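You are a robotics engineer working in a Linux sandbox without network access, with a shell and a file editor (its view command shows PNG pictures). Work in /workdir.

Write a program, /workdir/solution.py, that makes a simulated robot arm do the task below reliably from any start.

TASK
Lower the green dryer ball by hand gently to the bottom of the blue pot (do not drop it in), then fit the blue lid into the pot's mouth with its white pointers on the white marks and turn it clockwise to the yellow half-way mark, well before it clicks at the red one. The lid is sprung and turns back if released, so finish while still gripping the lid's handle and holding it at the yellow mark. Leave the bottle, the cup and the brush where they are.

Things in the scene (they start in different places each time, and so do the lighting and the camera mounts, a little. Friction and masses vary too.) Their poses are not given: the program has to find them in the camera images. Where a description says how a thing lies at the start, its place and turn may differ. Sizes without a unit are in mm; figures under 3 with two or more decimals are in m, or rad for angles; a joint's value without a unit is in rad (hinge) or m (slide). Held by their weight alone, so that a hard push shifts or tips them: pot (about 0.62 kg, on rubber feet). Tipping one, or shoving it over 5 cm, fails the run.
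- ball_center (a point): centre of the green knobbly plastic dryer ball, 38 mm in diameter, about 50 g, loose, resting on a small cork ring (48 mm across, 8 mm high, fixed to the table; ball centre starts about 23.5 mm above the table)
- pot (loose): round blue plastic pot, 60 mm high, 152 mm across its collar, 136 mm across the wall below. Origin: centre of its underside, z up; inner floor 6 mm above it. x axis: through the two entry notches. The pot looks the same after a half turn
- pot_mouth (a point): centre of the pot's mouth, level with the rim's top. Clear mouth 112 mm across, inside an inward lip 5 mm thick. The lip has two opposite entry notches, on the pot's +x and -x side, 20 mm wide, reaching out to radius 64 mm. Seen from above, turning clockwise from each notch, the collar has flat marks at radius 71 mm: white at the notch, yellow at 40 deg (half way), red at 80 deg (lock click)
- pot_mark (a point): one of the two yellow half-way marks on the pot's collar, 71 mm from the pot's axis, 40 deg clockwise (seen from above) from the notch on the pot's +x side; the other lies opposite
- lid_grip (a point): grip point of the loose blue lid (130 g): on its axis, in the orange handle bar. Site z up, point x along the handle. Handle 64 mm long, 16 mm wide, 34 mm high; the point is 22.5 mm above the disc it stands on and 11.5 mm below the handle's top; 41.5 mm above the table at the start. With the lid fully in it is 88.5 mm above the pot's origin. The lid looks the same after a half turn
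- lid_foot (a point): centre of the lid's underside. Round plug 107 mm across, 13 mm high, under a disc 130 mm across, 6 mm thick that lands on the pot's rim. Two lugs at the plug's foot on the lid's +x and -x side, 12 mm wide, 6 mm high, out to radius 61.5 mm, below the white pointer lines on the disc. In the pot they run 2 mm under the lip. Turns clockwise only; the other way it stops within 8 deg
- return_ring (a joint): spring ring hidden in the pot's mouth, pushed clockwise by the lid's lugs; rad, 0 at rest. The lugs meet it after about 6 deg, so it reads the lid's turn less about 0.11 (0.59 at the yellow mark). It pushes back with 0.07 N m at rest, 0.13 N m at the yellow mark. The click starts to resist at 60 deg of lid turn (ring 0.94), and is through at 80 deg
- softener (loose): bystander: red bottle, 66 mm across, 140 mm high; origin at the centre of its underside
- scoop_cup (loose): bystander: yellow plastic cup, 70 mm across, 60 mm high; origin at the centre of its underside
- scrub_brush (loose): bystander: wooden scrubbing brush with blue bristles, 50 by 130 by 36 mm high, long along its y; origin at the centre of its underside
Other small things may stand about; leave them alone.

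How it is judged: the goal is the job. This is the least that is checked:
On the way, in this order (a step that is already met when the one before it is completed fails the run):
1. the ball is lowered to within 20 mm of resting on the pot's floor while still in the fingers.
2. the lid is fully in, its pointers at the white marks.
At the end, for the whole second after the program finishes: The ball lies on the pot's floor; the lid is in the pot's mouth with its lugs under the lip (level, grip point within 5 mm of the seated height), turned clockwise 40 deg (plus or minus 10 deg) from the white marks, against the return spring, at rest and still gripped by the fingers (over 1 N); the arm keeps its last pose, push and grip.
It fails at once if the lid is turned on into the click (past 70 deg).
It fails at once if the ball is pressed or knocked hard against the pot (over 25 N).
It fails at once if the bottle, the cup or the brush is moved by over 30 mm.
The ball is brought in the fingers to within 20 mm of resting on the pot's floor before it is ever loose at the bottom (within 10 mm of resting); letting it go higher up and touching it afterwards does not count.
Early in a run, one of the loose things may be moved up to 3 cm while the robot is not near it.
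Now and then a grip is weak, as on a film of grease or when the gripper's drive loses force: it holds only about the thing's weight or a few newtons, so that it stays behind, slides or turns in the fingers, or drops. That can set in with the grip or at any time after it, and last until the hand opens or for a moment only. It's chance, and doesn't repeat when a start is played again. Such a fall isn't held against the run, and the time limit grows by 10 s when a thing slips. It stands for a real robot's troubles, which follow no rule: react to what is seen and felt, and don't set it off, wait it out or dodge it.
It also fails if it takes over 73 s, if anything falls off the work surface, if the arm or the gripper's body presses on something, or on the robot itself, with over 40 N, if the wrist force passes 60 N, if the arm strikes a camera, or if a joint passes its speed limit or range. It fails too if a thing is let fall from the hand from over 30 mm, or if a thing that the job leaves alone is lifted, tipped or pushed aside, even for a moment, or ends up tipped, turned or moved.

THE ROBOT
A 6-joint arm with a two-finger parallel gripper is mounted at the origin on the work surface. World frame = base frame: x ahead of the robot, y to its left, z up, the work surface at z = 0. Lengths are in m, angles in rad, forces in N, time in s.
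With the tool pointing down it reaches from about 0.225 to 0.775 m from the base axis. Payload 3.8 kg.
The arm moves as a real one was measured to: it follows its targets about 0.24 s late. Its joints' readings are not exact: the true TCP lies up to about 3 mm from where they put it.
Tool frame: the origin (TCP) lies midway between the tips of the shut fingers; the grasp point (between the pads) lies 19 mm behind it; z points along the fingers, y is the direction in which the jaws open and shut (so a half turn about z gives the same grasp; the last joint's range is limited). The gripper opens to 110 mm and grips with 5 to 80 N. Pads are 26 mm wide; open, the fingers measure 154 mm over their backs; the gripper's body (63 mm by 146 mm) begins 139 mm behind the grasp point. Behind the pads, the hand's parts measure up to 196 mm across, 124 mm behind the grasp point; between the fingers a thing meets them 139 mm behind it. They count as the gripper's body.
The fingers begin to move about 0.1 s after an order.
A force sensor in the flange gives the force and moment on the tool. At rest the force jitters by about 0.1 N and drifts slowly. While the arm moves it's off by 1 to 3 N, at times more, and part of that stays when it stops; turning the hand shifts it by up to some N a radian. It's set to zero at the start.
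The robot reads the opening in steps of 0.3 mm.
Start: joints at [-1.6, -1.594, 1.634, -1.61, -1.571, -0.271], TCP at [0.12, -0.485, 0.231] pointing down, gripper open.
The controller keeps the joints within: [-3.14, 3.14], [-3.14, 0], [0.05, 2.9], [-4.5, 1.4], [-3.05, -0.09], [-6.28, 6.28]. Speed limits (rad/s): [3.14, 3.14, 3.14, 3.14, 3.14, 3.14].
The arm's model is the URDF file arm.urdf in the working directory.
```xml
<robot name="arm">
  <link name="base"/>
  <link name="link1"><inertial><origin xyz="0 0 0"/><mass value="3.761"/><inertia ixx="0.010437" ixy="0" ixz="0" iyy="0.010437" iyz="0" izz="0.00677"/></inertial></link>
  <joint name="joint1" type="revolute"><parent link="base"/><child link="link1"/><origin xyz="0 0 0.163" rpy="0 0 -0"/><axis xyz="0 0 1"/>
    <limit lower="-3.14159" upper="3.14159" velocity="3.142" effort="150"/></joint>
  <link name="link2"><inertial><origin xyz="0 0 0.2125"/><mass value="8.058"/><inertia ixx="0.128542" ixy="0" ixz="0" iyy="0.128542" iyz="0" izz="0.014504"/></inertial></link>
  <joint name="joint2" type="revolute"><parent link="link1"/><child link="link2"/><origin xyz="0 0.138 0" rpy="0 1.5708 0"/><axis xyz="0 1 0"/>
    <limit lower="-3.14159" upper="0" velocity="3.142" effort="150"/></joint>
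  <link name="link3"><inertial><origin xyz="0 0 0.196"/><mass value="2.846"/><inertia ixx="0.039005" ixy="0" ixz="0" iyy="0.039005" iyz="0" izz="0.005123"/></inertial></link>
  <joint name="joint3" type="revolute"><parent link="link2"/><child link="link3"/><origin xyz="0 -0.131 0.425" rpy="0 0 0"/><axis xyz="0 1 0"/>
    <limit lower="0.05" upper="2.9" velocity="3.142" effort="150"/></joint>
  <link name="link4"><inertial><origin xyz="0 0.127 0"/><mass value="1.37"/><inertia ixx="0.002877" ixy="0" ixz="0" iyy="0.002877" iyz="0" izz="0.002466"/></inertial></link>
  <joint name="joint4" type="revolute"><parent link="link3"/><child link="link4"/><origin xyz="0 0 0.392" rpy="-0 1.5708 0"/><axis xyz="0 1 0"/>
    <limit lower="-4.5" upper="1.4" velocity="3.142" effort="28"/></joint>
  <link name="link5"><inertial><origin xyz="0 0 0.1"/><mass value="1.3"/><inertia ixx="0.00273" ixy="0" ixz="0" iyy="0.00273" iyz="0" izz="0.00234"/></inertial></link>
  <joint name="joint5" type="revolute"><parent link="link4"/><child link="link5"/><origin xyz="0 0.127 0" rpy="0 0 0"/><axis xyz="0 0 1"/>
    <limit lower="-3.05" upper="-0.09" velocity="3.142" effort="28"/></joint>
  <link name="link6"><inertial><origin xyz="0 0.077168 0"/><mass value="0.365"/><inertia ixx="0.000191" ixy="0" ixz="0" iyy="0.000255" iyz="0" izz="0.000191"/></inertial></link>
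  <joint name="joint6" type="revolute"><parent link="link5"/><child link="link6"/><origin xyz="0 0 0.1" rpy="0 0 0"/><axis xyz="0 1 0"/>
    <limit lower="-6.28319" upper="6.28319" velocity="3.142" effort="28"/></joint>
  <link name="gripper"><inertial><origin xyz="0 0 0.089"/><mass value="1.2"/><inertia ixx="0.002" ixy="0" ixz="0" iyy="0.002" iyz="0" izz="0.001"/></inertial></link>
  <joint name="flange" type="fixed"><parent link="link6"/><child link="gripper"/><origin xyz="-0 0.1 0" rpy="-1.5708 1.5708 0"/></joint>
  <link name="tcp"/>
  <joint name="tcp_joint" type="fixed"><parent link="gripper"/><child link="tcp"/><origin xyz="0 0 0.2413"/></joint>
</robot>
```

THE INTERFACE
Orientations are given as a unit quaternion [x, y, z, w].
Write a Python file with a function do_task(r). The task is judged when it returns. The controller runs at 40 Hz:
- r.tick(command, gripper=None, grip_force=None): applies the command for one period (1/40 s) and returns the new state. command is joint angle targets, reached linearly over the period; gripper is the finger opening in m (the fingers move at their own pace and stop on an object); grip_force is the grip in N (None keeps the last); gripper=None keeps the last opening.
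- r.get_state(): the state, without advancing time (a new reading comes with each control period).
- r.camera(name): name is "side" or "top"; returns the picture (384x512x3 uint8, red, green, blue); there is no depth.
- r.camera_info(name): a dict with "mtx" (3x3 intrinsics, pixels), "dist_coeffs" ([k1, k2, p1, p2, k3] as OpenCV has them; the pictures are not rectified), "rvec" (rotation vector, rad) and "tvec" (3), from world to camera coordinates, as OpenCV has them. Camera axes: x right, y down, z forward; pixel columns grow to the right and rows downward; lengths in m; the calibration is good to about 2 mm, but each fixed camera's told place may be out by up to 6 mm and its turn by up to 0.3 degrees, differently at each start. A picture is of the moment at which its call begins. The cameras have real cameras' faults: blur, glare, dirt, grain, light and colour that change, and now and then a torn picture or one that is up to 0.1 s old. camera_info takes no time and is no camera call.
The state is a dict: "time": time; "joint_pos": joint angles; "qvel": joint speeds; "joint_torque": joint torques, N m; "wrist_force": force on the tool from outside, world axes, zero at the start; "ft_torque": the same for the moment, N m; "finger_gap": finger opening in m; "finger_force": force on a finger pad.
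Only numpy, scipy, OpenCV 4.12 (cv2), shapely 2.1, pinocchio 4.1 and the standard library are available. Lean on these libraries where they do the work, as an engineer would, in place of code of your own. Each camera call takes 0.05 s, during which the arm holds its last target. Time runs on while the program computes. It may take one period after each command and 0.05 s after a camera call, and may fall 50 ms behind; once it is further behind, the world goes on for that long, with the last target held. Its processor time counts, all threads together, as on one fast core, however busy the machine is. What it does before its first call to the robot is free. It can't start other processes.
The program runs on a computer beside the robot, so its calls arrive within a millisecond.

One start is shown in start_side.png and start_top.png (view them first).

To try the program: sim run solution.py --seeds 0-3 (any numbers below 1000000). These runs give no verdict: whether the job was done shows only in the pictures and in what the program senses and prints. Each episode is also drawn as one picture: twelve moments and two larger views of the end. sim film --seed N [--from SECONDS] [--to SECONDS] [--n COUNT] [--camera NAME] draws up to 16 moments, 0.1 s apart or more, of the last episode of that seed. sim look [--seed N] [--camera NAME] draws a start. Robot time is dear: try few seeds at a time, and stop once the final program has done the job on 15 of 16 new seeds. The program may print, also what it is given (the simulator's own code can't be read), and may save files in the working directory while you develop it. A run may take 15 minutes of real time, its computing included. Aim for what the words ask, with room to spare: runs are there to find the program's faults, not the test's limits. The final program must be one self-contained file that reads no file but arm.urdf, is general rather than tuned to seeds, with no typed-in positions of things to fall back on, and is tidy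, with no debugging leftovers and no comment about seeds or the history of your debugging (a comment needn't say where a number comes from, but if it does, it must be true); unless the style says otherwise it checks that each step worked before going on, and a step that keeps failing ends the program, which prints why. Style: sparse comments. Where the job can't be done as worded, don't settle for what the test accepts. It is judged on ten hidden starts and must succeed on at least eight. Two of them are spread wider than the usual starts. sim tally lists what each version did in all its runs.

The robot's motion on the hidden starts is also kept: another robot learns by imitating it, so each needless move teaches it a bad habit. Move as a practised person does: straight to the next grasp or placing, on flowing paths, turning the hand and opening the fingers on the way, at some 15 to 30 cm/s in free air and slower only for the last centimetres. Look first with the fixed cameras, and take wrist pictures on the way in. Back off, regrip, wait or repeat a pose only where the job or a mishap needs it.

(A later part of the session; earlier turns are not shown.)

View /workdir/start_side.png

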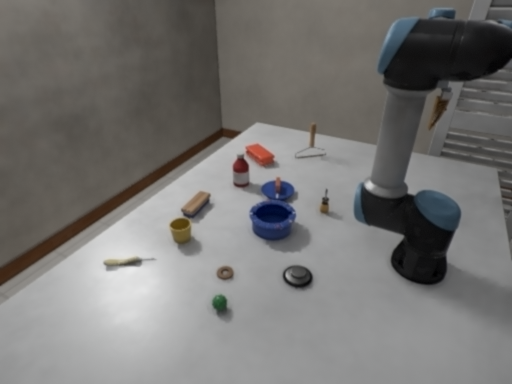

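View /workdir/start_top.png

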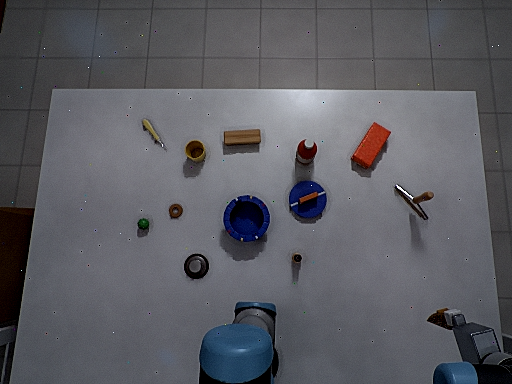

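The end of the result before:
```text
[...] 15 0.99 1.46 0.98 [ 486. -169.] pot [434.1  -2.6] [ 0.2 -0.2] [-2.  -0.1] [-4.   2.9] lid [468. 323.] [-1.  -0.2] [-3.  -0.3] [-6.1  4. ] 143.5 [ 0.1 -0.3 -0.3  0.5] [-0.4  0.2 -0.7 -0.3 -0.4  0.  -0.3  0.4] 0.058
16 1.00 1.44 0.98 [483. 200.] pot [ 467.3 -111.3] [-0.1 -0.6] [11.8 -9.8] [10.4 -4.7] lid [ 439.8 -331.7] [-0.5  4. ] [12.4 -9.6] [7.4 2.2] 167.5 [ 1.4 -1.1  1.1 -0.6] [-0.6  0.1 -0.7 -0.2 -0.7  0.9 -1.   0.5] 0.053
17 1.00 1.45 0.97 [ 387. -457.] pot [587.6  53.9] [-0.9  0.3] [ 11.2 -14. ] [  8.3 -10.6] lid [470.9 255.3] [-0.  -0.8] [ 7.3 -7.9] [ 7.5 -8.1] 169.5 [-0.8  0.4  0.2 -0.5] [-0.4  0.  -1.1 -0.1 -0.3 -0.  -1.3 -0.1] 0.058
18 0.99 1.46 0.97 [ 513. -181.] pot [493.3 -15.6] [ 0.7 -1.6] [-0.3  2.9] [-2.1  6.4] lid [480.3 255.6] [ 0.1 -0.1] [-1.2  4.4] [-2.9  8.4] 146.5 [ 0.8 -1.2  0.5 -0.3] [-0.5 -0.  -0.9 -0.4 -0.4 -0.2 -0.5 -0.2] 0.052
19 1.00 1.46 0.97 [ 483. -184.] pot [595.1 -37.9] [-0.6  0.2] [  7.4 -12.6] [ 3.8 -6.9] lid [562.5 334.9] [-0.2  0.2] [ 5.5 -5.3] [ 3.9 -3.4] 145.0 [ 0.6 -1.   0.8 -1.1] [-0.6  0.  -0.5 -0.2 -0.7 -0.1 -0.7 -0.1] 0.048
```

```bash
cd /workdir; cat > dev/rec.py <<'E'

import pickle as _pk, os as _os, traceback as _tb
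_task=do_task
class _Rec:
    def __init__(s,r): s.r=r; s.log=[]; s.pics=[]; s.notes=[]
    def tick(s,c,gripper=None,grip_force=None):
        st=s.r.tick(c,gripper=gripper,grip_force=grip_force); s.log.append((np.array(c),gripper,grip_force,st)); return st
    def get_state(s): return s.r.get_state()
    def camera_info(s,n): return s.r.camera_info(n)
    def camera(s,n):
        st=s.r.get_state(); im=s.r.camera(n); s.pics.append((n,st,im)); return im
def do_task(r):
    R=_Rec(r)
    try: _task(R)
    except Exception: print(_tb.format_exc())
    info={n:r.camera_info(n) for n in('top','side')}
    tag=abs(hash(tuple(np.round(np.ravel(info['top']['tvec']),6))))%100000
    _pk.dump(dict(log=R.log,pics=R.pics,info=info,notes=globals().get('NOTES')),open(f'dev/data/run_{tag}.pkl','wb'))
    print('TAG',tag)
E
cat > dev/go.sh <<'E'
#!/bin/bash
# go.sh program seeds
cd /workdir; cat $1 dev/rec.py > dev/_run.py
sim run dev/_run.py --seeds $2 > /tmp/out.txt; grep -v TAG /tmp/out.txt
awk '/^seed/{s=$2; gsub(":","",s)} /TAG/{print "mv dev/data/run_"$2".pkl dev/data/r"s".pkl"}' /tmp/out.txt | sh
E
chmod +x dev/go.sh
cat dev/vis.py > dev/p1.py; cat >> dev/p1.py <<'E'
import pinocchio as pin
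DT=1/40
model=pin.buildModelFromUrdf('arm.urdf'); data=model.createData(); TCP=model.getFrameId('tcp')
def fk(q):
    pin.framesForwardKinematics(model,data,np.asarray(q)); return data.oMf[TCP].copy()
def down(yaw):
    c,s=np.cos(yaw),np.sin(yaw); return np.array([[c,s,0],[s,-c,0],[0,0,-1.]])
def ik(x,q):
    for _ in range(8):
        M=fk(q); e=np.r_[x[:3]-M.translation,pin.log3(down(x[3])@M.rotation.T)]
        if np.abs(e).max()<1e-6: break
        q=q+np.linalg.solve(pin.computeFrameJacobian(model,data,q,TCP,pin.LOCAL_WORLD_ALIGNED),e)
    return q
def pose(q):
    M=fk(q); return np.r_[M.translation,np.arctan2(M.rotation[1,0],M.rotation[0,0])]
def near(a,ref): return ref+(a-ref+np.pi/2)%np.pi-np.pi/2
class Arm:
    def __init__(s,r):
        s.r=r; s.s=r.get_state(); s.q=np.array(s.s['joint_pos']); s.x=pose(s.q); s.g=None; s.f=None
    def tick(s):
        s.q=ik(s.x,s.q); s.s=s.r.tick(s.q,gripper=s.g,grip_force=s.f)
    def wait(s,T):
        for _ in range(int(T/DT)): s.tick()
    def go(s,x,v=.2,guard=None):
        x0=s.x.copy(); x=np.array(x); T=max(.4,1.6*np.linalg.norm((x-x0)*[1,1,1,.15])/v); n=int(T/DT); F=s.s['wrist_force'][2]
        for i in range(1,n+1):
            u=i/n; s.x=x0+(x-x0)*(u**3*(10-15*u+6*u*u) if guard is None else u); s.tick()
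            if guard and s.s['wrist_force'][2]-F>guard: print('contact',s.s['time'],s.x,pose(s.s['joint_pos'])); return True
def do_task(r):
    top=Camera(r.camera_info('top')); a=Arm(r)
    def snap():
        r.camera('side'); return r.camera('top')
    def look():
        im=balance(snap(),top); ball,lid,pot=coarse(top,im); f=im[...,2]-im[...,0]
        p=fit_outline(top,f,at(pot[0],0.),POT_SHAPE)[0]; l=fit_outline(top,f,at(lid[0],0.),LID_SHAPE)[0]
        ang=np.radians(np.arange(0,180,.5)); rad=np.r_[np.arange(.04,.062,.002),-np.arange(.04,.062,.002)]
        ly=ang[gaussian_filter1d(sample(im[...,1],top.project(at(l+rad[:,None,None]*unit(ang),.019))).mean(0),4,mode='wrap').argmax()]
        return ball[0],p,np.radians(pot_marks(top,im,p)[0]),l,ly
    for i in range(6):
        b,p,py,l,ly=look(); print(r.get_state()['time'],b,p,py,l,ly); a.wait(.8)
    print(a.x)
    y=near(0,a.x[3]); a.g=.07
    a.go([*b,.17,y]); a.wait(.4); snap(); a.go([*b,.07,y]); a.wait(.4); snap()
    a.go([*b,.012,y],.1); a.wait(.4); snap(); a.g=0; a.f=15; a.wait(1); snap(); print('gap',a.s['finger_gap'],a.s['finger_force'])
    a.go([*b,.09,y]); a.go([*p,.09,y]); a.wait(.4); snap(); a.go([*p,.028,y],.1); a.wait(.4)
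    a.go([*p,.012,y],.012,guard=2); a.wait(.6); snap(); a.g=.05; a.wait(.6); a.go([*p,.10,y])
    y=near(ly,near(py,y))
    a.go([*l,.10,y]); a.wait(.4); snap(); a.go([*l,.026,y],.1); a.wait(.4); snap(); a.g=0; a.f=40; a.wait(1); snap(); print('gap',a.s['finger_gap'],a.s['finger_force'])
    a.go([*l,.11,y]); a.wait(.4); snap(); y=near(py,y)
    a.go([*p,.11,y]); a.wait(.4); snap(); a.go([*p,.092,y]); a.wait(.5); snap()
    if a.go([*p,.070,y],.012,guard=4): a.wait(1); snap(); print(a.s)
E
dev/go.sh dev/p1.py 0-2
```

```text
seed 0: ran (38.65 s)
  peaks (forces smoothed over 0.04 s; joint_speed as a share of its limit): {'wrist_N': 21.21, 'joint_speed': 0.26}
  printed:
    0.1 [0.48  0.308] [ 0.51206889 -0.00443421] 2.4609142453120048 [ 0.51191304 -0.25365925] 2.9583330821303884
    1.0 [0.48  0.308] [ 0.51197079 -0.0042489 ] 2.4609142453120048 [ 0.51190063 -0.25371643] 2.9583330821303884
    1.9 [0.48  0.308] [ 0.51207081 -0.00432547] 2.4609142453120048 [ 0.51188971 -0.25375614] 2.9583330821303884
    2.8 [0.48  0.308] [ 0.51205116 -0.00419894] 2.4609142453120048 [ 0.51185307 -0.25368098] 2.9583330821303884
    3.7 [0.48  0.308] [ 0.51202066 -0.0042492 ] 2.4609142453120048 [ 0.51186894 -0.25366818] 2.9583330821303884
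    4.6 [0.48  0.308] [ 0.51197492 -0.00425291] 2.4609142453120048 [ 0.51186736 -0.2536892 ] 2.9583330821303884
    [ 0.11973314 -0.48545053  0.23109935  1.81260098]
    gap 0.034882 15.00000111758709
    contact 23.375 [ 0.51197492 -0.00425291  0.01651765  3.14159265] [ 0.51198134 -0.0042482   0.01824393 -3.14158433]
    gap 0.014018000000000001 39.99692367189709
    contact 36.25 [ 0.51197492 -0.00425291  0.08466667  2.46091425] [ 0.51197914 -0.00425378  0.08639233  2.46091298]
    {'time': 37.25, 'joint_pos': array([-0.272904, -1.486392,  1.905552, -1.992372, -1.570752,  0.407568]), 'qvel': array([-0.0001349 ,  0.00090055, -0.00019394,  0.00067948, -0.00126439,
            0.00052451]), 'joint_torque': array([-1.25865271e+00, -1.70863656e+01, -1.67730167e+01, -3.01891349e+00,
           -6.10199482e-02,  6.51629713e-03]), 'wrist_force': array([-12.0027922 ,   2.27498933,  19.91879671]), 'ft_torque': array([ 0.63750125,  2.33463298, -0.04031849]), 'finger_force': 40.02861046825274, 'finger_gap': 0.014018000000000001}
seed 1: ran (40.2 s)
  peaks (forces smoothed over 0.04 s; joint_speed as a share of its limit): {'wrist_N': 22.85, 'joint_speed': 0.25}
  printed:
    0.1 [0.393 0.221] [0.51016628 0.14244809] 0.6283185307179586 [ 0.55574193 -0.32495426] 0.06981317007977318
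    1.0 [0.393 0.221] [0.51016035 0.14245805] 0.6283185307179586 [ 0.55572189 -0.3249389 ] 0.06981317007977318
    1.9 [0.393 0.221] [0.51019247 0.14240324] 0.6283185307179586 [ 0.55577439 -0.32492548] 0.06981317007977318
    2.8 [0.393 0.221] [0.51016142 0.14247229] 0.6283185307179586 [ 0.5556715  -0.32490922] 0.06981317007977318
    3.7 [0.393 0.221] [0.51018839 0.14247293] 0.6283185307179586 [ 0.55569675 -0.32501127] 0.06981317007977318
    4.6 [0.393 0.221] [0.51017901 0.14245489] 0.6283185307179586 [ 0.55572171 -0.32493997] 0.06981317007977318
    [ 0.11973314 -0.48545053  0.23109935  1.81258898]
    gap 0.034882 15.000085830688477
    contact 21.2 [0.51017901 0.14245489 0.01595294 3.14159265] [0.51053116 0.14200182 0.01802612 3.14125298]
    gap 0.014344 22.119863033294678
    contact 37.8 [0.51017901 0.14245489 0.08278632 3.76991118] [ 0.51036688  0.14236782  0.08470253 -2.51334829]
    {'time': 38.8, 'joint_pos': array([ 0.016476, -1.441764,  1.862844, -1.99254 , -1.570932, -0.611784]), 'qvel': array([-5.36290319e-04,  2.46048552e-04,  1.07509866e-03,  4.28889163e-04,
           -3.77344597e-04,  2.19038199e-05]), 'joint_torque': array([ 3.99127199e-01, -2.73718858e+01, -2.15110101e+01, -2.52829998e+00,
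            1.38855035e-01, -7.06388343e-03]), 'wrist_force': array([0.9459433 , 9.34596824, 2.62840047]), 'ft_torque': array([-0.09832592, -0.07441403, -0.16109769]), 'finger_force': 22.119801342487335, 'finger_gap': 0.01467}
seed 2: ran (38.35 s)
  peaks (forces smoothed over 0.04 s; joint_speed as a share of its limit): {'wrist_N': 12.91, 'joint_speed': 0.21}
  printed:
    0.1 [0.555 0.254] [ 0.60529108 -0.03505847] 2.5656340004316642 [ 0.48900421 -0.16164073] 2.2252947962927703
    1.0 [0.555 0.254] [ 0.6056833  -0.03497226] 2.5656340004316642 [ 0.48684523 -0.15818571] 2.2252947962927703
    1.9 [0.558 0.257] [ 0.60589438 -0.03530116] 2.5743606466916362 [ 0.48816603 -0.16143071] 2.2252947962927703
    2.8 [0.555 0.251] [ 0.60524039 -0.03473929] 2.5656340004316642 [ 0.4867161  -0.15926833] 2.2252947962927703
    3.7 [0.561 0.254] [ 0.60455243 -0.03497867] 2.5743606466916362 [ 0.48680186 -0.15814191] 2.2252947962927703
    4.6 [0.558 0.254] [ 0.60581314 -0.03429078] 2.5656340004316642 [ 0.4874558  -0.15959723] 2.2252947962927703
    [ 0.11973314 -0.48545053  0.23109935  1.81258898]
    gap 0.034882 15.00000100582838
    contact 23.125 [ 0.60581314 -0.03429078  0.01651765  3.14159265] [ 0.60581431 -0.03428791  0.01823746  3.14158898]
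    gap 0.015648000000000002 3.4355080872774124
seed 0 drawn, picture: /workdir/pics/film_23_0.png
seed 1 drawn, picture: /workdir/pics/film_23_1.png
seed 2 drawn, picture: /workdir/pics/film_23_2.png
3 run
```

View /workdir/pics/film_23_0.png

```bash
cd /workdir; cat > dev/show.py <<'E'
import sys,pickle; sys.path.insert(0,'dev')
from p1 import *
s=sys.argv[1]; first=int(sys.argv[2]); d=pickle.load(open(f'dev/data/r{s}.pkl','rb'))
T=[]
for n,st,im in d['pics'][first:]:
    c=Camera(d['info'][n]); x=pose(st['joint_pos']); u,v=c.project(x[:3]).round().astype(int)
    p=cv2.copyMakeBorder(im,60,60,60,60,0)[v+10:v+100,u+15:u+105,::-1]
    p=cv2.resize(p,None,fx=3,fy=3,interpolation=cv2.INTER_CUBIC); cv2.putText(p,'%.1f z%d'%(st['time'],x[2]*1e3),(3,15),0,.5,(0,255,255)); T.append(p)
while len(T)%6: T.append(T[0]*0)
cv2.imwrite(f'/tmp/show{s}.png',np.vstack([np.hstack(T[i:i+6]) for i in range(0,len(T),6)]))
E
for s in 0 1 2; do python3 dev/show.py $s 12; done
```

View /tmp/show0.png

View /tmp/show1.png

View /tmp/show2.png

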